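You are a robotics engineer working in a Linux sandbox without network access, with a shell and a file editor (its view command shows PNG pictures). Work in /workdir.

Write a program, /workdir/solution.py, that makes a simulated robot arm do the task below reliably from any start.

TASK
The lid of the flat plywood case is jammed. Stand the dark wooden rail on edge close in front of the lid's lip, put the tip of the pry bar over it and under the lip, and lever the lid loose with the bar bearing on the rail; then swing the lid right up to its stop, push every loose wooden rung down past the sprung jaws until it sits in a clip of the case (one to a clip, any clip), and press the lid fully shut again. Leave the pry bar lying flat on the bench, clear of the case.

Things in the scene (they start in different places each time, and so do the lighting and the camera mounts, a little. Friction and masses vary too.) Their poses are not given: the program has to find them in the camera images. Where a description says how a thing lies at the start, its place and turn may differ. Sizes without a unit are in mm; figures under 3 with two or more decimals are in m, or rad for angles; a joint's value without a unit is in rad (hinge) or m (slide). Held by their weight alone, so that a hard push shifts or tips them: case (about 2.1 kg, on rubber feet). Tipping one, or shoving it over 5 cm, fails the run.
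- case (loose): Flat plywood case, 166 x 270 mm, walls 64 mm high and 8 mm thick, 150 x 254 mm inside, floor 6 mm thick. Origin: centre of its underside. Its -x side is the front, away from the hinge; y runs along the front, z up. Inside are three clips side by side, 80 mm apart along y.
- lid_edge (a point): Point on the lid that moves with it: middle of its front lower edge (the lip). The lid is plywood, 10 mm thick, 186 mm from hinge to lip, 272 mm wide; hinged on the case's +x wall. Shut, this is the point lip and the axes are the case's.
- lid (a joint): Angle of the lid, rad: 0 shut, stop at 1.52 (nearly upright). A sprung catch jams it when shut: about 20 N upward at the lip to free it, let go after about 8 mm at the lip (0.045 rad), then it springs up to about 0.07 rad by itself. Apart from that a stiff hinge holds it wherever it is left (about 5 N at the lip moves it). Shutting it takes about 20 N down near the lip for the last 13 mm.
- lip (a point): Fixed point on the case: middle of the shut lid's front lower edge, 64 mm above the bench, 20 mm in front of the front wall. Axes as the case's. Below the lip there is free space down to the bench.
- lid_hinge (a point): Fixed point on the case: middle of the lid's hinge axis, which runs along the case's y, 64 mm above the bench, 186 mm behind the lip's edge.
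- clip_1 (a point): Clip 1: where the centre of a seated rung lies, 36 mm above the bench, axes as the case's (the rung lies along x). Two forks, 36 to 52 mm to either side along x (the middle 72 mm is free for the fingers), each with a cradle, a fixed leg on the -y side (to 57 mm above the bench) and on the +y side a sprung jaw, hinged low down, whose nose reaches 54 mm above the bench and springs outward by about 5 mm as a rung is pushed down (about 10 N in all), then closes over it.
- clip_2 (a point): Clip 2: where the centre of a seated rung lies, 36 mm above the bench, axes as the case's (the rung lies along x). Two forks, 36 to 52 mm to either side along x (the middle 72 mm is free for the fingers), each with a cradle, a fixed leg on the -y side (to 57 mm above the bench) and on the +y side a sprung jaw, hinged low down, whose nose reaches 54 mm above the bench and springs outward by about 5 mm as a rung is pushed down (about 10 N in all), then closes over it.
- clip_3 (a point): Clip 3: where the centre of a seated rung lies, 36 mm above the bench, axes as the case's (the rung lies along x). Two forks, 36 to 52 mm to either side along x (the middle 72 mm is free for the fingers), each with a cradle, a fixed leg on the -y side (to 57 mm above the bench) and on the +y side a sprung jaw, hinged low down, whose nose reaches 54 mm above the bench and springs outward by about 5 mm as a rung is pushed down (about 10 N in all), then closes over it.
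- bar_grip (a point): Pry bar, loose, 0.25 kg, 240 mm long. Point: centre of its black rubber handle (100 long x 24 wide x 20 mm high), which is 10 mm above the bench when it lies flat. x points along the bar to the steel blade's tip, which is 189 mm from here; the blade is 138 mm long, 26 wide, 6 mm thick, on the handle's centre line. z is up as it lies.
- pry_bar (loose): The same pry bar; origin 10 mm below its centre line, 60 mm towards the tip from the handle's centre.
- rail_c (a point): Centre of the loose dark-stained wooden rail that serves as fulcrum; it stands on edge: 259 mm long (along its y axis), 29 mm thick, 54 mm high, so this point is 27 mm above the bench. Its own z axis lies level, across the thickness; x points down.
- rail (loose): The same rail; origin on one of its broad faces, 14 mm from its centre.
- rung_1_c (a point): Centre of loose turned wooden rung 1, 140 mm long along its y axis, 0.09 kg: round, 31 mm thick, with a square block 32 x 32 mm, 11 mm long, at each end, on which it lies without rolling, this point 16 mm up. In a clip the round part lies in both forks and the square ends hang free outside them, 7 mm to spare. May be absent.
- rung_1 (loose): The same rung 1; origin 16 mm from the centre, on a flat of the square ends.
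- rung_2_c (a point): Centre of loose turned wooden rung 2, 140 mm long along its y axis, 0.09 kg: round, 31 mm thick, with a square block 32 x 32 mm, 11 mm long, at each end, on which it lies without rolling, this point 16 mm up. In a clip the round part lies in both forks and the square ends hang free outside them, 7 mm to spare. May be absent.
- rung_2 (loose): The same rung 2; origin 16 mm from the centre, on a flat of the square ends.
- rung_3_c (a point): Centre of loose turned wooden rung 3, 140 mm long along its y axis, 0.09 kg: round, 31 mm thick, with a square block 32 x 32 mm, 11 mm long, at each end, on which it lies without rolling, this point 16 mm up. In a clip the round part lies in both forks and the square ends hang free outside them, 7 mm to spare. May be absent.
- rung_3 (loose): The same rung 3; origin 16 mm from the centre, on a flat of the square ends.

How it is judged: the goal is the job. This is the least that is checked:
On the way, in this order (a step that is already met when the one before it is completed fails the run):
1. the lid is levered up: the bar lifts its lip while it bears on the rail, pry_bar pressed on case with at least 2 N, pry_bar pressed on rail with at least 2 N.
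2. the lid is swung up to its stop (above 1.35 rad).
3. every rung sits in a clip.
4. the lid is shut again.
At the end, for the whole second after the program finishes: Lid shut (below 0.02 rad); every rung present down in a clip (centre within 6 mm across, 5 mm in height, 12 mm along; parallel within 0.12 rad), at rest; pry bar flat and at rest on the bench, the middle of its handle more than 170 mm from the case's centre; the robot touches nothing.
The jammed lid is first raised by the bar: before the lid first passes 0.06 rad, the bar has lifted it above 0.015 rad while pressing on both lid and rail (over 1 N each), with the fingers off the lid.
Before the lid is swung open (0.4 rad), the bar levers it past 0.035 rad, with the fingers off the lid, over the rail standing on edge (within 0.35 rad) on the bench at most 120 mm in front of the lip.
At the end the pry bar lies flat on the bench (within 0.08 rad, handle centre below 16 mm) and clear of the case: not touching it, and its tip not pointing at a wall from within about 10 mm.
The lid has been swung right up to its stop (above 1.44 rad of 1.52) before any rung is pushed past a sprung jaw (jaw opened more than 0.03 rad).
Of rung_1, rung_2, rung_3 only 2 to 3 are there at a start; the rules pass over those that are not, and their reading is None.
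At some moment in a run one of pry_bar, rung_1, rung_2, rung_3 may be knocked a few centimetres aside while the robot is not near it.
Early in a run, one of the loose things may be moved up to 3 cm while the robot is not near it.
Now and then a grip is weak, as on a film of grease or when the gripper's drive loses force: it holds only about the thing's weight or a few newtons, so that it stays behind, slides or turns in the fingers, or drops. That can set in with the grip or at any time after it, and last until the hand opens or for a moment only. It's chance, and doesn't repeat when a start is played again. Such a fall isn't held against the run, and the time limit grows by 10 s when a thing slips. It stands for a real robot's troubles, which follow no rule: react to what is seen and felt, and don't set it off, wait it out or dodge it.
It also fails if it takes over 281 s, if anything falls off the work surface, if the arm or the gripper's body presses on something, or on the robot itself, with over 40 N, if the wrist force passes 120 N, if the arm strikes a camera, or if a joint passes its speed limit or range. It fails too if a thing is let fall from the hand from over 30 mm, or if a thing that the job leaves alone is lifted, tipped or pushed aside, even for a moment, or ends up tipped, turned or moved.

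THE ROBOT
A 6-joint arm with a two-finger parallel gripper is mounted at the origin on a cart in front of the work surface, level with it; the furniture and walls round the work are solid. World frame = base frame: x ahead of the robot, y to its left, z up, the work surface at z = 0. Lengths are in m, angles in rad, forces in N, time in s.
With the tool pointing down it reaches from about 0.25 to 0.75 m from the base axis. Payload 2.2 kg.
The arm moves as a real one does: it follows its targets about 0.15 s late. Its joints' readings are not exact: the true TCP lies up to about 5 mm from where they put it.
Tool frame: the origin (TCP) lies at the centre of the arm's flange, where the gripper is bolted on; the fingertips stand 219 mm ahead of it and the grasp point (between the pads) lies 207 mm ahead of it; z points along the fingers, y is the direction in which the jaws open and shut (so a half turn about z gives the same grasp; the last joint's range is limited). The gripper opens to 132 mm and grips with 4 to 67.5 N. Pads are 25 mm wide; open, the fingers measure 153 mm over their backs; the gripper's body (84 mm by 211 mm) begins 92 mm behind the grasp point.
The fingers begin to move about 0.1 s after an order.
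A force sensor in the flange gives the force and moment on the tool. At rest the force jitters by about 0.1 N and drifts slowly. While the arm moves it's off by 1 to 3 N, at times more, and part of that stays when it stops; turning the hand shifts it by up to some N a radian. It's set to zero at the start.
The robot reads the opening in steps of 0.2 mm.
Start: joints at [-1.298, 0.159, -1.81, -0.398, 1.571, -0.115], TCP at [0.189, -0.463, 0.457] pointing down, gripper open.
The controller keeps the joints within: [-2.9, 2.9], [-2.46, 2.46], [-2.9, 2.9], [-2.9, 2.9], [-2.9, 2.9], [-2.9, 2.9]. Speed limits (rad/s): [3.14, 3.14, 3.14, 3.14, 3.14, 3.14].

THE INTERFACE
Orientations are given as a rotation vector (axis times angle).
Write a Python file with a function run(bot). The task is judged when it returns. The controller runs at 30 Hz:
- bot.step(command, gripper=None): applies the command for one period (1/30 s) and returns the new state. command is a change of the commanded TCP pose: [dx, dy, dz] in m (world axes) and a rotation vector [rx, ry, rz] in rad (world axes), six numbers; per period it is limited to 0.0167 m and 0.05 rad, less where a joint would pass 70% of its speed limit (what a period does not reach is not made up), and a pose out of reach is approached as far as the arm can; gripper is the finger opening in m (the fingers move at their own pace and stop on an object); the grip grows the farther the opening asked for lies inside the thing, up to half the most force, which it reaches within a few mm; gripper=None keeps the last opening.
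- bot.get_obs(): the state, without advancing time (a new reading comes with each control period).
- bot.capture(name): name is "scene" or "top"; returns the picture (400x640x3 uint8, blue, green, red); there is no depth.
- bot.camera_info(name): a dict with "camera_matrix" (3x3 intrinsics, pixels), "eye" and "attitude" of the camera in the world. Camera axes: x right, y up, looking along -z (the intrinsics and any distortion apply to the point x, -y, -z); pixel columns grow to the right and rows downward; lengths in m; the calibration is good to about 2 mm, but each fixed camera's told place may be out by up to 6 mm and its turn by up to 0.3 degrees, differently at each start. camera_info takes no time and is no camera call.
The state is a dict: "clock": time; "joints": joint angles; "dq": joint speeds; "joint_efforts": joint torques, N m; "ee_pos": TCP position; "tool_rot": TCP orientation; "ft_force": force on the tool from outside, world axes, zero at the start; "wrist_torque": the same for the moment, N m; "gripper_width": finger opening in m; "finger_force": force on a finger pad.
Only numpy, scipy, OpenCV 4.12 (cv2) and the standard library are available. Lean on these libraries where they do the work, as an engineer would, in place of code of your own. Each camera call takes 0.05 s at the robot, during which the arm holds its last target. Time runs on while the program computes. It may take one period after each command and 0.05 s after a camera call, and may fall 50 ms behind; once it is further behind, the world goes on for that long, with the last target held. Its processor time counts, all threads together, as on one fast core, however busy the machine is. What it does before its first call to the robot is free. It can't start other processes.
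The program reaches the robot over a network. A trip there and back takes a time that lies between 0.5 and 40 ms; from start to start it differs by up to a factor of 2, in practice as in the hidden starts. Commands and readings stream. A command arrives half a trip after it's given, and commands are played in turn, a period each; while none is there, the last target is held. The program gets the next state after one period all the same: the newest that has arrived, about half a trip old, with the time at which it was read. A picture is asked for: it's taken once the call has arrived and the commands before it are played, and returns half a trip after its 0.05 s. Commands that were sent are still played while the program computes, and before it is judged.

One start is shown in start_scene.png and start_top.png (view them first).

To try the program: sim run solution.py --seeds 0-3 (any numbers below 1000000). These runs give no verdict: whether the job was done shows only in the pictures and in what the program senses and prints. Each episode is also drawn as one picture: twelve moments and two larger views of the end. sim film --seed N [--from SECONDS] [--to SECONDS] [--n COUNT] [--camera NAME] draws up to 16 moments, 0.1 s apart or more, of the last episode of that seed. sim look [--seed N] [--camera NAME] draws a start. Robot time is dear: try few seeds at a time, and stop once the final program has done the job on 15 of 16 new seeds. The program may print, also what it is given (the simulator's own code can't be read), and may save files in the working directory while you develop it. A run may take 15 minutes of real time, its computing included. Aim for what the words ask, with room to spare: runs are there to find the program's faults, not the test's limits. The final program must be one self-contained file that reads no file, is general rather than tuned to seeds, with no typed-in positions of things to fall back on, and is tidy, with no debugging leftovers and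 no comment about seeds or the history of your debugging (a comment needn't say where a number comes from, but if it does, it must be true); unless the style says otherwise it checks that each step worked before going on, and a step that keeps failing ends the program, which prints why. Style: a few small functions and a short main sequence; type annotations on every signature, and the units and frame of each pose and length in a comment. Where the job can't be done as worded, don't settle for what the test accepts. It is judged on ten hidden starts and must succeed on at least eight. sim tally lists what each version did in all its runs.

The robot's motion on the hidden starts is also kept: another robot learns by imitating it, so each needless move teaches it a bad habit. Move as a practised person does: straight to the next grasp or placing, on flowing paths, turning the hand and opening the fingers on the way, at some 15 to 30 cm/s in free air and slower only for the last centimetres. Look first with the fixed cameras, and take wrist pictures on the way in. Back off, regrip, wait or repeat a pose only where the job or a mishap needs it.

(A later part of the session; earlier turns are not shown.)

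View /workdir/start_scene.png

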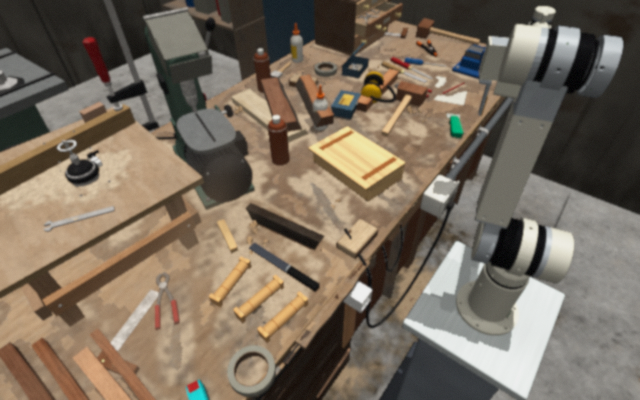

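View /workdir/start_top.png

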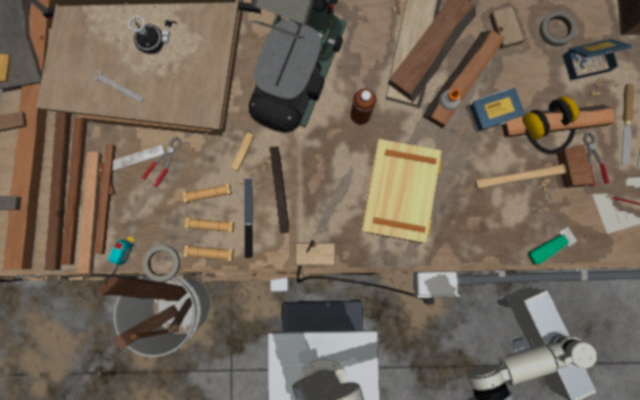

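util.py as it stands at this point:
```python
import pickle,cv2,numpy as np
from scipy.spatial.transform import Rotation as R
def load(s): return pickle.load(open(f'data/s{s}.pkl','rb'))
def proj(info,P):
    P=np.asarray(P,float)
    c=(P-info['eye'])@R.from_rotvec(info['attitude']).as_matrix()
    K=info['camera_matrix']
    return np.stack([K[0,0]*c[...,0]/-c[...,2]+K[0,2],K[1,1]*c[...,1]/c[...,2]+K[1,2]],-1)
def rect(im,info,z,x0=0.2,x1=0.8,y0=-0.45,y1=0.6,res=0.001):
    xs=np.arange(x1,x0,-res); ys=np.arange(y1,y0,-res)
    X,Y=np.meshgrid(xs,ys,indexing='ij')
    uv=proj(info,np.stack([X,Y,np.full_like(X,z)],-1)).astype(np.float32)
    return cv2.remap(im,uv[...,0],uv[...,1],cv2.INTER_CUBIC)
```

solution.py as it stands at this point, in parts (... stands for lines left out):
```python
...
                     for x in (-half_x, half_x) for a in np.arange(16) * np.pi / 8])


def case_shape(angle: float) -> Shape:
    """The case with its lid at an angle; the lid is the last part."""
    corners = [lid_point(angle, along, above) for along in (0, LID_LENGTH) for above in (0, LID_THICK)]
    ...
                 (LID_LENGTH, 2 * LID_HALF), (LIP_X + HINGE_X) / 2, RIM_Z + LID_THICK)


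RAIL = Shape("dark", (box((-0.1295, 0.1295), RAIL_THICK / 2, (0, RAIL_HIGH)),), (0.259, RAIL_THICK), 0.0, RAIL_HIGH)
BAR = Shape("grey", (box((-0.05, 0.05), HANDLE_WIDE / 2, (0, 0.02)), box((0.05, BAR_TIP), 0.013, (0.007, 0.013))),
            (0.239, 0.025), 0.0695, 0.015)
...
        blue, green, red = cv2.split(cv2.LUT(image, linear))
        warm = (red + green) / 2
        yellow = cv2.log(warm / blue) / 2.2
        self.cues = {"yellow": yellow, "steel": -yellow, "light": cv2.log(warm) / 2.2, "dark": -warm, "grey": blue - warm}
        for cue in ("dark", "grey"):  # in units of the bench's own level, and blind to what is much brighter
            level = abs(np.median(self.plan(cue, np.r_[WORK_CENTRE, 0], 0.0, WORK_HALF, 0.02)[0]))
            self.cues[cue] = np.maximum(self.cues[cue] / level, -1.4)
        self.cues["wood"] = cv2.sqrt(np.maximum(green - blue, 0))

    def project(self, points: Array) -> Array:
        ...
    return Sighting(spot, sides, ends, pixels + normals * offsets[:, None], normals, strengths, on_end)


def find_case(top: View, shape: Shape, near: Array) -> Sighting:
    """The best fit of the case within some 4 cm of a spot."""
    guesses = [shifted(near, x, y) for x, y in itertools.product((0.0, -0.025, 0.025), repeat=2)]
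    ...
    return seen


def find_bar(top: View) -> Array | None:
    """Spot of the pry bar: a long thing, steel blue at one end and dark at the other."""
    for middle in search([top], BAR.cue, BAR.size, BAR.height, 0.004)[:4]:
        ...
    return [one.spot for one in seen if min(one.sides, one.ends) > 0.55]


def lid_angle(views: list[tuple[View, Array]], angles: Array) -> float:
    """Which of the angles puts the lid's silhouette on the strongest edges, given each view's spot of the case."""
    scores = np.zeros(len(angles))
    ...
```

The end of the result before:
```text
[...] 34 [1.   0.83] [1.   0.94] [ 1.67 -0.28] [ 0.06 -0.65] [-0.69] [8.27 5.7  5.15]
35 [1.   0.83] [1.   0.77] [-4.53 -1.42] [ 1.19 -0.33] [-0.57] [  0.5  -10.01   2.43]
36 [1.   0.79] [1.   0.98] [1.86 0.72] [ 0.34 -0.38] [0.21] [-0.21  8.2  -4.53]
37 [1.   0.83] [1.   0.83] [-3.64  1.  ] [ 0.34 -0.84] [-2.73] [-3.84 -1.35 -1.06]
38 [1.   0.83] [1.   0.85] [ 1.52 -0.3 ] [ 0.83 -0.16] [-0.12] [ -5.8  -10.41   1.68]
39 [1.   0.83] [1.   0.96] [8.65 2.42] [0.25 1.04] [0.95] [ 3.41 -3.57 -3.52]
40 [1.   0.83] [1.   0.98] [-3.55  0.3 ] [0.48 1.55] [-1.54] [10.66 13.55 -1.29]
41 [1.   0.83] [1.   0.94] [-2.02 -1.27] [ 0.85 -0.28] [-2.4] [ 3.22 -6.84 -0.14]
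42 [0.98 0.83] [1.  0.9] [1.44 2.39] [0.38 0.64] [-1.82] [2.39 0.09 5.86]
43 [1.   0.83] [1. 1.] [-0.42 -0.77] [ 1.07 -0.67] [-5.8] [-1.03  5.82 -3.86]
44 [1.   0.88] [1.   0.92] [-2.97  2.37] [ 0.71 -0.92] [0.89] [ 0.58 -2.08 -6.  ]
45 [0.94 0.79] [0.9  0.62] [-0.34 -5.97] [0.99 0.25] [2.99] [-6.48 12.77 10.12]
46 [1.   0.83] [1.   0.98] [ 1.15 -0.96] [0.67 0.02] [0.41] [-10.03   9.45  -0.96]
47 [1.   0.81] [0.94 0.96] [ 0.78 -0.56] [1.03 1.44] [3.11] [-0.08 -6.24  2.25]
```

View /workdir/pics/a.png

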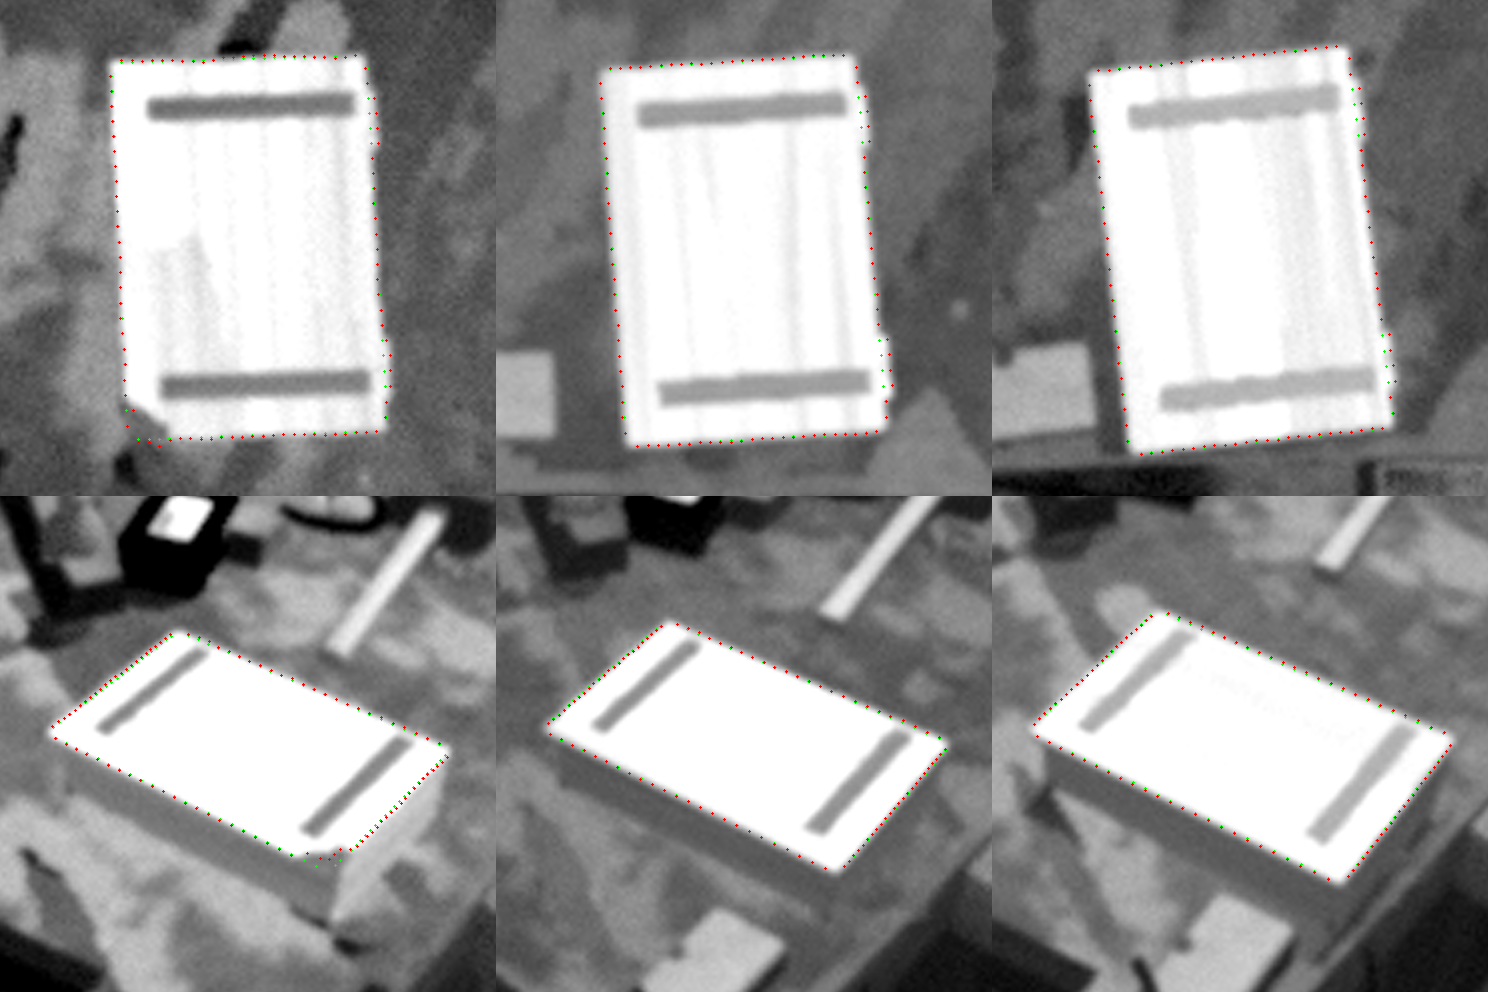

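```bash
cd /workdir; python3 - <<'E'
t=open('solution.py').read()
t=t.replace('''            self.cues[cue] = np.maximum(self.cues[cue] / level, -1.4)
        self.cues["wood"] = cv2.sqrt(np.maximum(green - blue, 0))
''','''            self.cues[cue] = np.maximum(self.cues[cue] / level, -1.4)
''').replace('''"light": cv2.log(warm) / 2.2, "dark": -warm, "grey": blue - warm}''','''"wood": cv2.sqrt(np.maximum(green - blue, 0)),
                     "light": cv2.log(warm) / 2.2, "dark": -warm, "grey": blue - warm}''')
i=t.index('def case_shape'); j=t.index('RAIL = Shape')
t=t[:i]+'''def lid_shape(angle: float) -> Shape:
    """The lit top face of the lid while it is nearly shut."""
    ends = [lid_point(angle, along, LID_THICK) for along in (0, LID_LENGTH)]
    face = np.array([(x, y, z) for x, z in ends for y in (-LID_HALF, LID_HALF)])
    return Shape("wood", (face,), (LID_LENGTH, 2 * LID_HALF), (LIP_X + HINGE_X) / 2, RIM_Z + LID_THICK)


def open_case_shape(angle: float) -> Shape:
    """The case with its lid nearly upright; the lid is the last part."""
    corners = [lid_point(angle, along, above) for along in (0, LID_LENGTH) for above in (0, LID_THICK)]
    lid = np.array([(x, y, z) for x, z in corners for y in (-LID_HALF, LID_HALF)])
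    return Shape("yellow", (box((-HINGE_X, HINGE_X), 0.135, (0, RIM_Z)), lid), (2 * HINGE_X, 0.27), 0.0, RIM_Z)


'''+t[j:]
i=t.index('def find_case'); j=t.index('def find_bar')
t=t[:i]+'''def find_case(top: View, near: Array | None = None) -> Array | None:
    """Spot of the shut case, anywhere or near a known spot; its lip faces the middle of the bench."""
    shape = lid_shape(0.0)
    if near is not None:
        seen = fit(top, shape, near, 3.0)
        if min(seen.sides, seen.ends) > 0.55:
            return seen.spot
    for middle in search([top], shape.cue, shape.size, shape.height, 0.008)[:2]:
        middle[2] = nearest_turn(middle[2], np.copysign(np.pi / 2, middle[1] - WORK_CENTRE[1]))
        seen = fit(top, shape, shifted(middle, -shape.middle))
        if min(seen.sides, seen.ends) > 0.45:
            return seen.spot
    return None


'''+t[j:]
t=t[:t.index('def lid_angle')]+'''def lid_angle(views: list[View], spot: Array, shape_at: Callable[[float], Shape], angles: Array) -> float:
    """Which of the angles puts the lid's outline on the strongest edges."""
    scores = np.zeros(len(angles))
    for (index, angle), view in itertools.product(enumerate(angles), views):
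        shape = shape_at(angle)
        points, normals, owners = outline(view, shape, spot)
        lid = owners == len(shape.parts) - 1
        falls = view.edges(shape.cue, view.project(to_world(points[lid], spot)), normals[lid])
        scores[index] += np.clip(falls, 0, 0.5).mean()
    return float(angles[scores.argmax()])


# ---------------------------------------------------------------- what is where

class Calibration:
    """Offset (m) from where the top camera sees a thing to where the robot reads it: a shift, a stretch and a turn."""

    def __init__(self) -> None:
        self.terms = np.zeros(4)
        self.spread = np.diag([0.006, 0.006, 0.005, 0.005]) ** 2
        self.bench_z = 0.0  # the robot's reading of the bench top, m

    @staticmethod
    def slopes(xy: Array) -> Array:
        """How the offset at a place (m, world) depends on the four terms."""
        x, y = xy[:2] - WORK_CENTRE
        return np.array([[1, 0, x, -y], [0, 1, y, x]])

    def offset(self, xy: Array) -> Array:
        """The offset at a place (m, world)."""
        return self.slopes(xy) @ self.terms

    def learn(self, seen: Array, read: Array, yaw: float, noise: float = 0.0007) -> None:
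        """Take in that a place seen (m) is read (m) elsewhere, along one direction; wild values are ignored."""
        direction = turn(yaw)[:2, 0]
        row = direction @ self.slopes(seen)
        surprise = direction @ (read[:2] - seen[:2]) - row @ self.terms
        variance = row @ self.spread @ row + noise ** 2
        if abs(surprise) < 0.003 + 4 * np.sqrt(variance):
            gain = self.spread @ row / variance
            self.terms = self.terms + gain * surprise
            self.spread = self.spread - np.outer(gain, row @ self.spread)


@dataclass(eq=False)
class Thing:
    """A loose thing: its spot, and its edges in the scene camera, by which a glance tells that it is still there."""
    name: str
    shape: Shape
    spot: Array
    mark: Sighting

    def footprint(self) -> tuple[Array, tuple[float, float]]:
        """Centre spot and size (m) of its outline."""
        return shifted(self.spot, self.shape.middle), self.shape.size


class Bench:
    """What the cameras have shown of the work."""

    def __init__(self, bot: Any) -> None:
        self.bot = bot
        self.scene_shift = np.zeros(3)  # m, world: makes the scene camera agree with the top one at the case
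        self.calibration = Calibration()
        top, side = self.view("top"), (bot.capture("scene"), bot.camera_info("scene"))
        case = find_case(top)
        if case is None:
            raise Hopeless("the case is not in sight")
        self.case, self.lid = case, 0.0
        self.scene_shift[:2] = case[:2] - fit(View(*side, np.zeros(3)), lid_shape(0.0), case, 7.0).spot[:2]
        scene = View(*side, self.scene_shift)
        self.rail = self.noted("rail", RAIL, find_rail(top), scene)
        self.bar = self.noted("pry bar", BAR, find_bar(top), scene)
        sticks = [self.noted("rung", RUNG, spot, scene) for spot in find_rungs(top, case)]
        self.rungs = [one for one in sticks if one.mark.sides > 0.7 and one.mark.ends > 0.45]
        self.decoys = [one.spot for one in sticks if one not in self.rungs]
        if len(self.rungs) not in (2, 3):
            raise Hopeless(f"{len(self.rungs)} rungs are in sight, not two or three")
        self.offcut = search([top, scene], "light", OFFCUT_SIZE, OFFCUT_HIGH, 0.003, border_score,
                             np.array([WORK_CENTRE[0], (case[1] + self.bar.spot[1]) / 2]), np.array([0.19, 0.12]))[0]
        for spot, other in [(case, case)] + [(rung.spot, rung.mark.spot) for rung in self.rungs[:1]]:
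            midway = (spot[:2] + other[:2] - self.scene_shift[:2]) / 2
            for yaw in (0.0, np.pi / 2):
                self.calibration.learn(spot, midway, yaw, 0.005)

    def view(self, name: str) -> View:
        """A fresh picture from a camera."""
        return View(self.bot.capture(name), self.bot.camera_info(name), self.scene_shift * (name == "scene"))

    @staticmethod
    def noted(name: str, shape: Shape, spot: Array | None, scene: View) -> Thing:
        """A thing found from above, with its edges in the scene camera."""
        if spot is None:
            raise Hopeless(f"the {name} is not in sight")
        return Thing(name, shape, spot, fit(scene, shape, spot, 3.0))

    def still_there(self, thing: Thing) -> bool:
        """Whether a glance shows the thing's edges where they were; the hand may hide some of them."""
        mark = thing.mark
        kept = self.view("scene").edges(thing.shape.cue, mark.pixels, mark.normals)[:, 0] > 0.45 * mark.strengths
        return bool(kept[~mark.on_end].mean() > 0.35 and kept[mark.on_end].mean() > 0.25)

    def find_again(self, thing: Thing) -> bool:
        """Look for a thing from above and note its new spot; False if it is not in sight."""
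        top = self.view("top")
        if thing.shape is RUNG:
            taken = self.decoys + [other.spot for other in self.rungs if other is not thing]
            spots = [spot for spot in find_rungs(top, self.case)
                     if all(np.linalg.norm(spot[:2] - other[:2]) > 0.012 for other in taken)]
            spot = min(spots, key=lambda one: np.linalg.norm(one[:2] - thing.spot[:2]), default=None)
        else:
            spot = find_rail(top) if thing.shape is RAIL else find_bar(top)
        if spot is not None:
            thing.spot, thing.mark = spot, fit(self.view("scene"), thing.shape, spot, 3.0)
        return spot is not None

    def pose(self, spot: Array, point: Any, heading: float = 0.0, pitch: float = 0.0, roll: float = 0.0) -> Array:
        """The pose at a point (m) of a thing's frame, with a heading in that frame."""
        seen = to_world(point, spot)
        return np.r_[seen + np.r_[self.calibration.offset(seen), self.calibration.bench_z], spot[2] + heading, pitch, roll]

    def seen_at(self, pose: Array) -> Array:
        """The spot at which the top camera would see a thing lying under a pose."""
        return np.r_[pose[:2] - self.calibration.offset(pose), pose[3]]


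# ---------------------------------------------------------------- the arm

class Arm:
    """Smooth motion of the grasp point, watched by the force sensor."""

    def __init__(self, bot: Any) -> None:
        self.bot = bot
        self.state = bot.get_obs()
        self.pose = np.zeros(6)  # the commanded pose
        self.pose = self.reading()
        self.fingers: float | None = None  # the commanded opening, m
        self.held: float | None = None  # width of the thing in the fingers, m
        self.forces = [np.array(self.state["ft_force"])] * 12  # the latest forces on the tool, world axes

    def reading(self) -> Array:
        """The pose that the joints report."""
        tool = Rotation.from_rotvec(self.state["tool_rot"])
        roll, pitch, heading = tool.as_euler("xyz")
        return np.r_[self.state["ee_pos"] + tool.apply([0, 0, GRASP_DEPTH]),
                     nearest_turn(heading, self.pose[3], 2 * np.pi), pitch, nearest_turn(roll, 0.0)]

    def force(self) -> Array:
        """The force on the tool, world axes, with the sensor's wandering offset still in it."""
        return np.mean(self.forces[-2:], 0)

    def steady_force(self) -> Array:
        """The force over the last third of a second, without the latest readings."""
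        return np.median(self.forces[:-3], 0)

    def jolt(self) -> Array:
        """The force that has set in just now, world axes."""
        return self.forces[-1] - self.steady_force()

    def step(self, pose: Array) -> None:
        """Command a pose for one period."""
        flange = [0, 0, GRASP_DEPTH]
        change = np.r_[(backed(pose, flange) - backed(self.pose, flange))[:3],
                       (attitude(pose) * attitude(self.pose).inv()).as_rotvec()]
        self.state = self.bot.step(change, gripper=self.fingers)
        self.pose = np.array(pose)
        self.forces = self.forces[1:] + [np.array(self.state["ft_force"])]
        if self.held is not None and self.state["gripper_width"] < self.held - 0.006:
            self.held = None
            raise Mishap("it slipped out of the fingers")

    def plan(self, legs: list[Leg], blend: float = 0.4) -> Array:
        """One pose per period along straight legs, whose corners and ends are rounded over `blend` seconds."""
        poses, times = [self.pose], [0.0]
        for pose, speed in legs:
            flange_way = backed(pose, [0, 0, GRASP_DEPTH]) - backed(poses[-1], [0, 0, GRASP_DEPTH])
            times.append(times[-1] + max(np.linalg.norm(pose[:3] - poses[-1][:3]) / speed, 1e-4,
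                                         np.linalg.norm(flange_way[:3]) / 0.36, np.linalg.norm(flange_way[3:]) / 1.3))
            poses.append(pose)
        window = np.hanning(round(blend / DT) + 2)[1:-1]
        ticks = np.arange(2 - len(window), times[-1] / DT + len(window)) * DT
        return np.array([np.convolve(np.interp(ticks, times, column), window / window.sum(), "valid")
                         for column in np.array(poses).T]).T

    def follow(self, path: Array, until: Callable[[], bool] = lambda: False, bump: float = 14.0) -> bool:
        """Follow a path; True if `until` cut it short. A jolt beyond `bump` is a mishap."""
        for pose in path:
            self.step(pose)
            if until():
                self.halt()
                return True
            if np.linalg.norm(self.jolt()) > bump:
                self.halt()
                raise Mishap("the hand bumped into something")
        return False

    def move(self, legs: list[Leg], until: Callable[[], bool] = lambda: False, bump: float = 14.0) -> bool:
        """Plan and follow legs."""
        return self.follow(self.plan(legs), until, bump)

    def halt(self) -> None:
        """Take back the way that the arm has yet to go, so that it presses no harder."""
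        goal, start = self.reading(), self.pose
        count = int(max(np.linalg.norm(goal[:3] - start[:3]) / 0.008, np.linalg.norm(goal[3:] - start[3:]) / 0.03)) + 1
        for pose in np.linspace(start, goal, count + 1)[1:]:
            self.step(pose)

    def pause(self, seconds: float) -> None:
        """Hold the pose while the arm or the fingers catch up."""
        for _ in range(round(seconds / DT)):
            self.step(self.pose)

    def close_on(self, width: float) -> None:
        """Start to close the fingers on a thing of this width (m)."""
        self.fingers = width - 0.010
        self.step(self.pose)

    def confirm_grip(self, width: float) -> None:
        """Wait until the fingers hold a thing of this width (m)."""
        for _ in range(20):
            if abs(self.state["gripper_width"] - width) < 0.004 and self.state["finger_force"] > 15:
                self.held = width
                return
            self.step(self.pose)
        raise Mishap("the fingers got no firm hold")

    def release(self, opening: float) -> None:
        """Open the fingers to an opening (m) and wait until they have let go."""
        self.held, self.fingers = None, opening
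        for _ in range(15):
            self.step(self.pose)
            if self.state["gripper_width"] > opening - 0.008:
                return


def inboard(pose: Array, length: float = 0.0) -> Array:
    """The pose, drawn in so that the gripper and a thing sticking out `length` (m) ahead stay off the furniture."""
    c, s = np.cos(pose[3]), np.sin(pose[3])
    extent = max(BODY_HALF[0] * abs(c) + BODY_HALF[1] * abs(s), length * c)
    limit = FURNITURE_X - extent if pose[1] > FURNITURE_Y else np.inf
    return np.r_[min(pose[0], limit), pose[1:]]


def across(start: Array, goal: Array, length: float = 0.0) -> list[Leg]:
    """Legs from one pose to another, straight unless the furniture is in the way."""
    return [(inboard(pose, length), FAST) for pose in np.linspace(start, goal, 7)[1:-1]] + [(goal, FAST)]


def lifted(pose: Array) -> Array:
    """The pose at cruising height or above."""
    return at_height(pose, max(pose[2], CRUISE))


def locate(arm: Arm, bench: Bench, thing: Thing) -> None:
    """Make sure of a thing's spot, moving the arm out of the picture only if it has to."""
    if bench.still_there(thing) or bench.find_again(thing):
        return
    y = thing.spot[1] + (0.28 if thing.spot[1] < 0.13 else -0.28)
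    up = lifted(arm.pose)
    arm.move([(up, BRISK)] + across(up, np.r_[0.45, y, 0.14, up[3], 0, 0]))
    arm.pause(0.2)
    if not bench.find_again(thing):
        raise Mishap(f"the {thing.name} is not in sight")


def reach(arm: Arm, bench: Bench, thing: Thing, way_in: list[Leg], opening: float,
          way_out: list[Leg], until: Callable[[], bool] = lambda: False) -> bool:
    """Leave by `way_out` and come down on a thing by `way_in`, with a last glance where the way turns downward."""
    start = way_out[-1][0] if way_out else arm.pose
    hover = way_in[0][0]
    path = arm.plan(way_out + across(start, hover) + way_in[1:])
    leave = int(np.linalg.norm(path[:, :3] - start[:3], axis=1).argmin())
    corner = int(np.linalg.norm(path[:, :3] - hover[:3], axis=1).argmin())
    arm.follow(path[:leave])
    arm.fingers = opening
    arm.follow(path[leave:corner])
    if not bench.still_there(thing):
        raise Mishap(f"the {thing.name} has moved")
    return arm.follow(path[corner:], until)


def way_up(arm: Arm) -> list[Leg]:
    """Straight up to cruising height."""
    return [(lifted(arm.pose), BRISK)]


# ---------------------------------------------------------------- the rail

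def rail_place(bench: Bench) -> Array:
    """The spot for the rail: before the middle of the lip, slid along it as far as the offcut requires."""
    def spot_at(slide: float) -> Array:
        return shifted(bench.case, LIP_X - RAIL_GAP - RAIL_THICK / 2, slide, np.pi / 2)

    def cost(slide: float) -> float:
        spot = spot_at(slide)
        room = gap(spot, RAIL.size, bench.offcut, OFFCUT_SIZE)
        near, far = sorted(shifted(spot, end)[0] for end in (-RAIL.size[0] / 2, RAIL.size[0] / 2))
        return (abs(slide) + 2 * max(0.025 - room, 0) + (room < 0.006)
                + 2 * max(BENCH_X[0] - near, 0) + 10 * max(far - BENCH_X[1], 0))

    slide = min(np.arange(-0.09, 0.0901, 0.005), key=cost)
    if cost(slide) >= 1:
        raise Hopeless("a stray block lies where the rail would have to stand")
    return spot_at(slide)


def rail_face(bench: Bench, y: float) -> float:
    """Case-frame x (m) of the rail's face towards the case, at a case-frame y (m)."""
    x0, y0 = to_thing(bench.rail.spot, bench.case)
    return x0 + (y - y0) / np.tan(bench.rail.spot[2] - bench.case[2]) + RAIL_THICK / 2


def rail_ready(bench: Bench) -> bool:
    """Whether the rail stands where it can serve as the fulcrum."""
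    skew = nearest_turn(bench.rail.spot[2] - bench.case[2] - np.pi / 2, 0.0)
    slide = to_thing(bench.rail.spot, bench.case)[1]
    return abs(skew) < 0.08 and abs(slide) < 0.10 and abs(LIP_X - rail_face(bench, slide) - RAIL_GAP) < 0.010


def stand_rail(arm: Arm, bench: Bench) -> Array:
    """Carry the rail, on edge, to its place before the lip; returns the pose in which it was let go."""
    rail = bench.rail
    rail_place(bench)
    rail.spot[2] = nearest_turn(rail.spot[2], bench.case[2] + np.pi / 2)
    grasp = bench.pose(rail.spot, [0, 0, 0.033])
    reach(arm, bench, rail, [(at_height(grasp, 0.12), FAST), (at_height(grasp, 0.07), BRISK), (grasp, SLOW)], 0.062, way_up(arm))
    arm.close_on(RAIL_THICK)
    seen = find_case(bench.view("top"), bench.case)
    bench.case = bench.case if seen is None else seen
    arm.confirm_grip(RAIL_THICK)
    base = arm.reading()[2]
    place = at_height(bench.pose(rail_place(bench), [0, 0, 0]), base)
    carry = base + OFFCUT_HIGH + 0.010
    arm.move([(at_height(grasp, carry + 0.004), BRISK), (at_height(place, carry + 0.004), 0.2), (at_height(place, base + 0.006), SLOW),
              (at_height(place, base - 0.005), FEEL)], lambda: arm.pose[2] < base + 0.012 and arm.jolt()[2] > 4)
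    arm.release(0.058)
    let_go = arm.reading()
    rail.spot = bench.seen_at(let_go)
    return let_go


# ---------------------------------------------------------------- the pry bar

def pry_place(bench: Bench) -> float:
    """Case-frame y (m) at which to lever: near the middle, on the rail, with room for the hand and the handle."""
    obstacles = [(bench.offcut, OFFCUT_SIZE)] + [rung.footprint() for rung in bench.rungs]
    slide = to_thing(bench.rail.spot, bench.case)[1]

    def cost(y: float) -> float:
        hand = bench.pose(bench.case, [LIP_X - 0.185, y, 0])
        handle = shifted(bench.case, LIP_X - 0.19, y)
        room = min(gap(handle, (0.15, 0.05), *obstacle) for obstacle in obstacles)
        return abs(y) + 3 * max(0.01 - room, 0) + 4 * (hand[0] - inboard(hand)[0]) + 10 * max(abs(y - slide) - 0.085, 0)

    return min(np.arange(-0.09, 0.0901, 0.005), key=cost)


def take_bar(arm: Arm, bench: Bench) -> Array:
    """Grip the bar's handle just above the bench, whose height the fingertips feel; returns the grasp pose."""
    bar = bench.bar
    bar.spot[2] = nearest_turn(bar.spot[2], 0.0, 2 * np.pi)
    low = bench.pose(bar.spot, [BAR_HOLD, 0, FINGERTIP])
    way_in = [(lifted(low), FAST), (at_height(low, low[2] + 0.04), BRISK), (at_height(low, low[2] + 0.009), SLOW),
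              (at_height(low, low[2] - 0.009), FEEL)]
    felt = reach(arm, bench, bar, way_in, 0.054, way_up(arm), lambda: arm.pose[2] < low[2] + 0.015 and arm.jolt()[2] > 4)
    if not felt or abs(arm.pose[2] - FINGERTIP) > 0.008:
        raise Mishap("the fingers did not reach the bench beside the bar")
    bench.calibration.bench_z = arm.pose[2] - FINGERTIP
    arm.step(at_height(low, arm.pose[2] + 0.0025))
    arm.close_on(HANDLE_WIDE)
    return arm.pose


def sight_blade(arm: Arm, bench: Bench, under: float) -> float:
    """Distance (m) from the grasp point to the held blade's tip; its sideways place calibrates the camera."""
    hand, length = arm.reading(), BAR_TIP - BAR_HOLD
    corners = box((length - 0.085, length), 0.013, (under - BLADE_THICK, under))
    tilted = attitude(np.r_[0, 0, 0, 0, hand[4:]]).apply(corners) + [0, 0, hand[2] - bench.calibration.bench_z]
    expected = bench.seen_at(hand)
    seen = fit(bench.view("top"), Shape("steel", (tilted,), BAR.size, 0.0, RIM_Z, length - 0.075), expected)
    if seen.sides < 0.5 or seen.ends < 0.3 or abs(seen.spot[2] - expected[2]) > 0.1:
        raise Mishap("the blade is not where the hand should hold it")
    middle = length - 0.035
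    bench.calibration.learn(shifted(seen.spot, middle), shifted(hand[[0, 1, 3]], middle), hand[3] + np.pi / 2)
    return length + to_thing(shifted(seen.spot, length), shifted(expected, length))[0]


def lever(arm: Arm, bench: Bench, grasp: Array) -> None:
    """Put the held bar's tip over the rail and under the lip, and bear down on the handle until the lid is free."""
    y = pry_place(bench)
    inner = rail_face(bench, y)
    outer = inner - RAIL_THICK
    under = grasp[2] - bench.calibration.bench_z - BAR_Z + BLADE_THICK / 2  # tool z of the blade's underside
    dip, clear, bite = 0.10, 0.003, 0.014  # the tip's dip (rad), its height over the rail and its way under the lip (m)

    def resting(edge: float, tip: float, length: float, pitch: float, lift: float) -> Array:
        """The pose with the blade `lift` over the rail's edge at x = `edge`, its tip at x = `tip` (m, case frame)."""
        return backed(bench.pose(bench.case, [edge, y, RAIL_HIGH + lift], pitch=pitch), [length - (tip - edge), 0, under])

    length = BAR_TIP - BAR_HOLD
    ready = resting(inner, (inner + LIP_X) / 2, length, dip, clear + 0.004)
    up, over = at_height(grasp, CRUISE), at_height(ready, CRUISE + 0.012)
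    arm.move([(up, BRISK)] + across(up, over, length) + [(ready, 0.1)])
    arm.pause(0.2)
    length, tip = sight_blade(arm, bench, under), LIP_X + bite
    if arm.move([(resting(inner, LIP_X - 0.012, length, dip, clear), SLOW), (resting(inner, tip, length, dip, clear), 0.04)],
                lambda: -arm.jolt() @ turn(bench.case[2])[:, 0] > 5):
        raise Mishap("the blade did not get under the lip")

    lowest = resting(outer, tip, length, -0.019 / (tip - outer), 0.0)[2]  # there the lip is 15 mm up
    free, lift, pitch = arm.steady_force()[2], clear, dip
    while arm.pose[2] > lowest:
        bearing = arm.force()[2] - free
        lift = float(np.clip(lift + np.clip(0.0015 * (bearing - 6), -0.012, 0.012) * DT, -0.006, max(lift, -0.001)))
        if pitch > -0.02 or bearing > 2.5 or lift < -0.005:  # the tip rises to the lip only once the bar bears on the rail
            pitch -= 0.22 * DT
        arm.step(resting(inner if pitch > 0 else outer, tip, length, pitch, lift))
        if bearing > 45:
            raise Mishap("the lid does not yield to the bar")
    arm.pause(0.15)
    arm.move([(resting(outer, tip, length, 0.0, 0.007), 0.1)])


def lay_bar(arm: Arm, bench: Bench, grasp: Array) -> Array:
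    """Draw the bar back from the lip and lay it where it was taken from; returns the pose in which it was let go."""
    tip_x = to_thing(shifted(bench.seen_at(arm.pose), BAR_TIP - BAR_HOLD), bench.case)[0]
    back = np.r_[shifted(arm.pose[[0, 1, 3]], -np.clip(tip_x - LIP_X + 0.025, 0, 0.05))[:2], arm.pose[2] + 0.002, arm.pose[3], 0, 0]
    up, over = lifted(back), lifted(grasp)
    arm.move([(back, 0.12), (up, BRISK)] + across(up, over, BAR_TIP - BAR_HOLD)
             + [(at_height(grasp, grasp[2] + 0.035), BRISK), (at_height(grasp, grasp[2] + 0.005), SLOW),
                (at_height(grasp, grasp[2] - 0.002), FEEL)], lambda: arm.pose[2] < grasp[2] + 0.02 and arm.jolt()[2] > 8)
    arm.release(0.054)
    let_go = arm.reading()
    bench.bar.spot = shifted(bench.seen_at(let_go), -BAR_HOLD)
    return let_go


def loosen_lid(arm: Arm, bench: Bench) -> Array:
    """Stand the rail, lever the lid loose and lay the bar down; returns the pose in which the bar was let go."""
    placed = None
    if not rail_ready(bench):
        placed = stand_rail(arm, bench)
    locate(arm, bench, bench.bar)
    grasp = take_bar(arm, bench)
    top = bench.view("top")
    case, rail = find_case(top, bench.case), fit(top, RAIL, bench.rail.spot)
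    bench.case = bench.case if case is None else case
    bench.rail.spot = rail.spot
    if placed is not None:
        bench.calibration.learn(rail.spot, placed, rail.spot[2] + np.pi / 2)
    arm.confirm_grip(HANDLE_WIDE)
    grasp = at_height(grasp, arm.reading()[2])
    lever(arm, bench, grasp)
    let_go = lay_bar(arm, bench, grasp)
    bench.lid = lid_angle([bench.view("top"), bench.view("scene")], bench.case, lid_shape, np.arange(-0.015, 0.16, 0.015))
    if bench.lid < 0.05:
        raise Mishap("the lid is still jammed")
    return let_go


# ---------------------------------------------------------------- the lid

def lid_place(bench: Bench) -> float:
    """Case-frame y (m) at which the fingers work the lid: the middle, or as much nearer as the furniture requires."""
    hand = bench.pose(bench.case, [LIP_X - 0.12, 0, 0])
    return -min(hand[0] - inboard(np.r_[hand[0], 0.0, hand[2:]])[0], 0.06)


def open_lid(arm: Arm, bench: Bench) -> None:
    """Hook the shut fingers under the lip and swing the lid up to its stop."""
    y, radius = lid_place(bench), LID_LENGTH - 0.013

    def hook(angle: float, along: float, above: float) -> Array:
        """The pose with the fingertips' upper edge at a point of the lid's frame (m)."""
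        x, z = lid_point(angle, along, above)
        pitch = np.interp(angle, [0.7, LID_STOP], [-0.85, -0.4])
        return backed(bench.pose(bench.case, [x, y, z], pitch=pitch), [PAD_HALF, 0, FINGERTIP])

    front, below = hook(bench.lid, LID_LENGTH + 0.018, -0.014), hook(bench.lid, radius, -0.020)
    up, hover = lifted(arm.pose), hook(bench.lid, LID_LENGTH + 0.035, 0.025)
    swing = [(hook(angle, radius, 0.0), float(np.interp(angle - bench.lid, [0, 0.25, LID_STOP - bench.lid - 0.2, LID_STOP - bench.lid], [0.05, 0.17, 0.17, 0.04])))
             for angle in np.linspace(bench.lid, LID_STOP + 0.01, 24)]
    path = arm.plan([(up, BRISK)] + across(up, hover) + [(front, 0.1), (below, SLOW)] + swing, 0.3)
    clear = int(np.argmax(path[:, 2] > 0.06))
    arm.follow(path[:clear])
    arm.fingers = 0.0
    arm.follow(path[clear:], bump=20.0)
    arm.pause(0.2)


def shut_lid(arm: Arm, bench: Bench) -> None:
    """Reach over the open lid, draw it down with the shut fingers and press it home near the lip."""
    y, radius = min(lid_place(bench), -0.02), LID_LENGTH - 0.021
    heading = nearest_turn(0.0, arm.pose[3] - bench.case[2])

    def press(angle: float, along: float, above: float) -> Array:
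        """The pose with the fingertips' front edge at a point of the lid's frame (m)."""
        x, z = lid_point(angle, along, above)
        return backed(bench.pose(bench.case, [x, y, z], heading), [-PAD_HALF * np.cos(heading), 0, FINGERTIP])

    over = press(bench.lid, LID_LENGTH + 0.025, LID_THICK + 0.014)
    out = backed(arm.pose, [0, 0, 0.05])
    up = np.r_[out[:2], over[2:]]
    swing = [(press(angle, radius, LID_THICK), float(np.interp(angle, [0.15, 0.4, bench.lid - 0.2, bench.lid], [0.07, 0.18, 0.18, 0.07])))
             for angle in np.linspace(bench.lid, 0.09, 24)]
    path = arm.plan([(out, BRISK), (up, FAST), (over, FAST), (press(bench.lid, radius, LID_THICK + 0.010), BRISK)] + swing, 0.3)
    clear = int(np.argmax(path[:, 2] > 0.11))
    arm.follow(path[:clear])
    arm.fingers = 0.0
    arm.follow(path[clear:], bump=25.0)
    free = arm.steady_force()[2]
    arm.move([(press(0.02, radius, LID_THICK), 0.025), (press(-0.06, radius, LID_THICK), 0.012)],
             lambda: arm.force()[2] - free > 32, bump=60.0)
    arm.move([(at_height(arm.pose, 0.16), BRISK)], bump=60.0)
    bench.lid = lid_angle([bench.view("top"), bench.view("scene")], bench.case, lid_shape, np.arange(-0.015, 0.16, 0.015))
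    print("lid", bench.lid)


# ---------------------------------------------------------------- the rungs

def rung_grasp(bench: Bench, rung: Thing, opening: float) -> tuple[Array, float]:
    """The pose to grip a rung in, leaning towards the robot under the furniture, and the tool z (m) of its centre."""
    heading = nearest_turn(rung.spot[2], bench.case[2])
    if np.arctan2(rung.spot[1], rung.spot[0]) - heading > 2.8:  # the last joint's range
        heading += np.pi
    centre = bench.pose(rung.spot, [0, 0, RUNG_Z], heading - rung.spot[2])
    lean = min((centre[0] - inboard(centre)[0]) / GRASP_DEPTH, 0.33)
    centre[5] = -lean * np.sign(np.sin(heading))
    depth = max(FINGERTIP - (RUNG_Z - 0.003 - (opening / 2 + FINGER) * np.sin(lean)) / np.cos(lean), 0.001)
    return backed(centre, [0, 0, depth]), depth


def clip_pose(arm: Arm, bench: Bench, y: float) -> Array:
    """The pose of a rung's centre in a clip; the hand leans outward if the wrist's motor would meet the open lid."""
    heading = nearest_turn(0.0, arm.pose[3] - bench.case[2])
    pose = bench.pose(bench.case, [0, y, CLIP_Z], heading)
    base_turn = np.arctan2(pose[1], pose[0]) - np.arcsin(0.057 / np.hypot(pose[0], pose[1]))
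    motor = to_thing(shifted(np.r_[pose[:2], base_turn], -0.168, -0.115), bench.case)
    if motor[0] > 0.045 and abs(motor[1]) < LID_HALF + 0.025:
        pose[5] = 0.13 * np.sign(np.sin(pose[3]))
    return pose


def push_home(arm: Arm, seat: Array) -> None:
    """Push the held rung down into its clip, giving way sideways, until the cradle stops it at the pose `seat`."""
    along, side = turn(seat[3])[:, 0], turn(seat[3])[:, 1]
    free, free_moment = arm.steady_force(), np.array(arm.state["wrist_torque"])
    goal = np.array(arm.pose)
    while goal[2] > seat[2] - 0.006:
        height = arm.reading()[2] - seat[2]
        force, moment = arm.force() - free, arm.state["wrist_torque"] - free_moment
        if height < 0.004 and force[2] > 9:
            arm.halt()
            return
        if force[2] > 35:
            arm.halt()
            raise Mishap("the rung is stuck above its clip")
        if height < 0.04:
            goal[:3] += side * np.clip(0.002 * (moment @ along) / GRASP_DEPTH, -0.012, 0.012) * DT
        goal[2] -= (0.04 if goal[2] > seat[2] + 0.005 else 0.015) * DT
        arm.step(goal)
    raise Mishap("the rung did not reach the bottom of its clip")


def seat_rung(arm: Arm, bench: Bench, rung: Thing, y: float, way_out: list[Leg]) -> None:
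    """Carry a rung to the clip at case-frame y (m) and push it in."""
    locate(arm, bench, rung)
    grasp, depth = rung_grasp(bench, rung, 0.05)
    near = backed(grasp, [0, 0, 0.035])
    hover = inboard(lifted(backed(grasp, [0, 0, 0.08])))
    reach(arm, bench, rung, [(hover, FAST), (near, BRISK), (grasp, SLOW)], 0.05, way_out)
    arm.pause(0.1)
    arm.close_on(RUNG_THICK)
    top = bench.view("top")
    seen = fit(top, open_case_shape(LID_STOP), bench.case, 3.0)
    print("case", (seen.spot - bench.case) * 1000, seen.sides, seen.ends, lid_angle([top], bench.case, open_case_shape, np.arange(1.4, 1.6, 0.01)))
    arm.confirm_grip(RUNG_THICK)
    slack = attitude(grasp).inv().apply(grasp[:3] - arm.reading()[:3])
    seat = backed(clip_pose(arm, bench, y), [slack[0], 0, depth + slack[2]])
    over = at_height(seat, seat[2] + 0.068)
    arm.move([(near, BRISK), (hover, FAST)] + across(hover, over) + [(at_height(seat, seat[2] + 0.052), 0.05)])
    push_home(arm, seat)
    arm.release(0.046)
    bench.rungs.remove(rung)


def run(bot: Any) -> None:
    """Do the job."""
    cv2.setNumThreads(1)
    arm, bench = Arm(bot), Bench(bot)
    let_go = loosen_lid(arm, bench)
    print("lid", bench.lid, bench.calibration.terms, bench.calibration.bench_z)
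    open_lid(arm, bench)
    bench.lid = LID_STOP
    bench.find_again(bench.bar)
    bench.calibration.learn(shifted(bench.bar.spot, BAR_HOLD), let_go, let_go[3] + np.pi / 2)
    print(bench.calibration.terms)
    way_out = [(backed(arm.pose, [0.02, 0, 0.01]), BRISK)]
    for rung, y in zip(sorted(bench.rungs, key=lambda one: -one.spot[0]), CLIP_Y[-len(bench.rungs):]):
        seat_rung(arm, bench, rung, y, way_out)
        way_out = [(lifted(backed(arm.pose, [0, 0, 0.06])), BRISK)]
    shut_lid(arm, bench)
'''
open('solution.py','w').write(t)
E
cat > dev.py <<'E'
import sys; sys.path.insert(0,'/workdir')
import numpy as np, solution as S, rec
np.set_printoptions(precision=4,suppress=True,linewidth=200)
def run(bot): rec.wrap(S.run,bot)
E
cat > t8.py <<'E'
from util import *
import solution as S, time
np.set_printoptions(precision=3,suppress=True,linewidth=200); cv2.setNumThreads(1)
class B:
    def __init__(s,d): s.d=d;s.k=0
    def capture(s,n): s.k+=1; return s.d[n][int(s.k>2)]
    def camera_info(s,n): return s.d[n+'_info']
for s in range(48):
    t=time.process_time(); b=S.Bench(B(load(s))); t=time.process_time()-t
    try:
        p=S.rail_place(b); st=[b.still_there(x) for x in [b.rail,b.bar]+b.rungs]; b.rail.spot=p
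        print(s,'%.2f'%t,len(b.rungs),b.offcut,'slide %.3f room %.3f pry %.3f lid %.3f'%(S.to_thing(p,b.case)[1],S.gap(p,S.RAIL.size,b.offcut,S.OFFCUT_SIZE),S.pry_place(b),S.lid_place(b)),all(st),S.rail_ready(b),np.array([S.rung_grasp(b,r,.05)[0][5] for r in b.rungs]))
    except S.Hopeless as e: print(s,e)
E
python3 t8.py
```

```text
0 0.40 2 [ 0.38  -0.024 -1.484] slide 0.000 room 0.049 pry -0.035 lid -0.016 True True [0. 0.]
1 0.36 2 [ 0.404 -0.022 -1.571] slide 0.065 room 0.026 pry 0.000 lid -0.000 True True [0.    0.047]
2 0.35 2 [ 0.398 -0.053 -1.571] slide 0.000 room 0.024 pry -0.020 lid -0.003 True True [0. 0.]
3 0.35 2 [ 0.385 -0.054  1.484] slide 0.000 room 0.023 pry 0.000 lid -0.000 True True [0. 0.]
4 0.35 3 [ 0.38  -0.058 -1.309] slide 0.000 room 0.056 pry -0.040 lid -0.025 True True [0.108 0.    0.   ]
5 0.35 2 [ 0.37  -0.029  1.484] slide 0.000 room 0.049 pry -0.010 lid -0.002 True True [0. 0.]
6 0.36 2 [ 0.382 -0.063 -1.309] slide 0.015 room 0.025 pry 0.000 lid -0.000 True True [0.    0.239]
7 0.33 2 [ 0.363 -0.001 -1.484] slide 0.005 room 0.023 pry 0.000 lid -0.000 True True [0.    0.022]
8 0.36 2 [ 0.376 -0.027 -1.484] slide 0.070 room 0.026 pry 0.000 lid -0.000 True True [0. 0.]
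9 0.38 3 [ 0.421 -0.035  1.396] slide 0.060 room 0.026 pry 0.000 lid -0.000 True True [0.    0.    0.172]
10 a stray block lies where the rail would have to stand
11 0.37 2 [ 0.388 -0.024 -1.222] slide 0.000 room 0.023 pry -0.025 lid -0.009 True True [0. 0.]
12 0.33 3 [ 0.382 -0.073  1.309] slide 0.000 room 0.034 pry -0.025 lid -0.015 True True [0.    0.057 0.   ]
13 0.36 3 [ 0.409 -0.003 -1.309] slide 0.040 room 0.025 pry 0.000 lid -0.000 True True [0.    0.    0.113]
14 0.36 2 [ 0.397 -0.048 -1.484] slide 0.070 room 0.025 pry 0.000 lid -0.000 True True [0. 0.]
15 0.35 2 [ 0.375 -0.025 -1.484] slide 0.000 room 0.031 pry -0.010 lid -0.000 True True [0. 0.]
16 0.35 2 [ 0.415 -0.082 -1.309] slide 0.060 room 0.026 pry 0.000 lid -0.000 True True [0. 0.]
17 0.35 2 [ 0.381 -0.053 -1.396] slide 0.000 room 0.027 pry 0.000 lid -0.000 True True [0.02 0.  ]
18 0.36 2 [ 0.401  0.005 -1.484] slide 0.000 room 0.023 pry 0.000 lid -0.000 True True [0.    0.076]
19 0.36 2 [ 0.405 -0.071  1.309] slide 0.000 room 0.039 pry -0.055 lid -0.037 True True [0. 0.]
20 0.41 2 [ 0.384 -0.095  0.349] slide 0.080 room 0.025 pry 0.000 lid -0.000 True True [0.094 0.   ]
21 0.39 3 [ 0.397 -0.007 -1.134] slide 0.015 room 0.023 pry 0.000 lid -0.000 True True [0.    0.229 0.   ]
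22 0.36 3 [ 0.389 -0.04  -1.571] slide 0.090 room 0.025 pry 0.005 lid -0.000 True True [0.   0.09 0.  ]
23 0.42 3 [ 0.391 -0.06  -1.309] slide 0.000 room 0.039 pry -0.040 lid -0.026 True True [0.    0.152 0.   ]
24 0.38 3 [ 0.388 -0.048  1.396] slide 0.015 room 0.026 pry 0.000 lid -0.000 True True [0.    0.149 0.   ]
25 0.36 3 [ 0.391  0.018 -1.396] slide 0.035 room 0.026 pry 0.000 lid -0.000 True True [0.171 0.    0.   ]
26 0.36 3 [ 0.384 -0.034 -1.484] slide 0.000 room 0.025 pry 0.000 lid -0.000 True True [0.    0.064 0.   ]
27 0.35 2 [ 0.42  -0.08  -1.396] slide 0.050 room 0.022 pry 0.000 lid -0.000 True True [0. 0.]
28 0.35 2 [ 0.408  0.009 -1.309] slide 0.025 room 0.025 pry -0.025 lid -0.006 True True [0.    0.078]
29 0.35 2 [ 0.398 -0.047  1.396] slide 0.010 room 0.025 pry 0.000 lid -0.000 True True [0.   0.23]
30 0.35 2 [ 0.406 -0.037 -1.309] slide 0.000 room 0.018 pry 0.000 lid -0.000 True True [0. 0.]
31 0.36 2 [ 0.395 -0.038 -1.571] slide 0.050 room 0.027 pry 0.000 lid -0.000 True True [0.   0.03]
32 0.35 2 [ 0.401 -0.003 -1.134] slide 0.000 room 0.017 pry 0.000 lid -0.000 True True [0.    0.024]
33 0.37 2 [ 0.394 -0.033 -1.484] slide 0.000 room 0.036 pry -0.020 lid -0.010 True True [0.   0.12]
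34 0.36 2 [ 0.373 -0.03  -1.484] slide 0.090 room 0.013 pry 0.005 lid -0.000 True True [0. 0.]
35 0.43 3 [ 0.417 -0.037  1.484] slide 0.000 room 0.035 pry 0.000 lid -0.000 True True [0.145 0.    0.   ]
36 0.36 2 [ 0.377 -0.064 -1.571] slide 0.055 room 0.026 pry 0.000 lid -0.000 True True [0.   0.05]
37 0.36 3 [ 0.371 -0.038 -1.571] slide 0.035 room 0.024 pry 0.000 lid -0.000 True True [0.161 0.    0.   ]
38 0.35 3 [ 0.413 -0.033  1.396] slide 0.000 room 0.045 pry 0.000 lid -0.000 True True [0.   0.09 0.  ]
39 0.36 3 [ 0.39  -0.05   1.396] slide 0.000 room 0.039 pry -0.015 lid -0.007 True True [0.    0.017 0.   ]
40 0.34 3 [ 0.356  0.007 -1.484] slide 0.000 room 0.081 pry -0.035 lid -0.021 True True [0. 0. 0.]
41 0.35 2 [ 0.403 -0.058 -1.484] slide 0.070 room 0.026 pry 0.000 lid -0.000 True True [0. 0.]
42 0.35 2 [ 0.375 -0.049  1.484] slide 0.000 room 0.041 pry 0.000 lid -0.000 True True [0. 0.]
43 0.35 3 [ 0.374 -0.025 -1.484] slide 0.000 room 0.039 pry 0.000 lid -0.000 True True [0.    0.    0.067]
44 a stray block lies where the rail would have to stand
45 0.35 3 [ 0.452 -0.099  0.087] slide 0.080 room 0.010 pry 0.000 lid -0.000 True True [0. 0. 0.]
46 0.34 3 [ 0.374 -0.025 -1.571] slide 0.000 room 0.067 pry 0.000 lid -0.000 True True [0.109 0.    0.   ]
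47 0.35 3 [ 0.38  -0.021 -1.484] slide 0.000 room 0.055 pry -0.035 lid -0.021 True True [0. 0. 0.]
```

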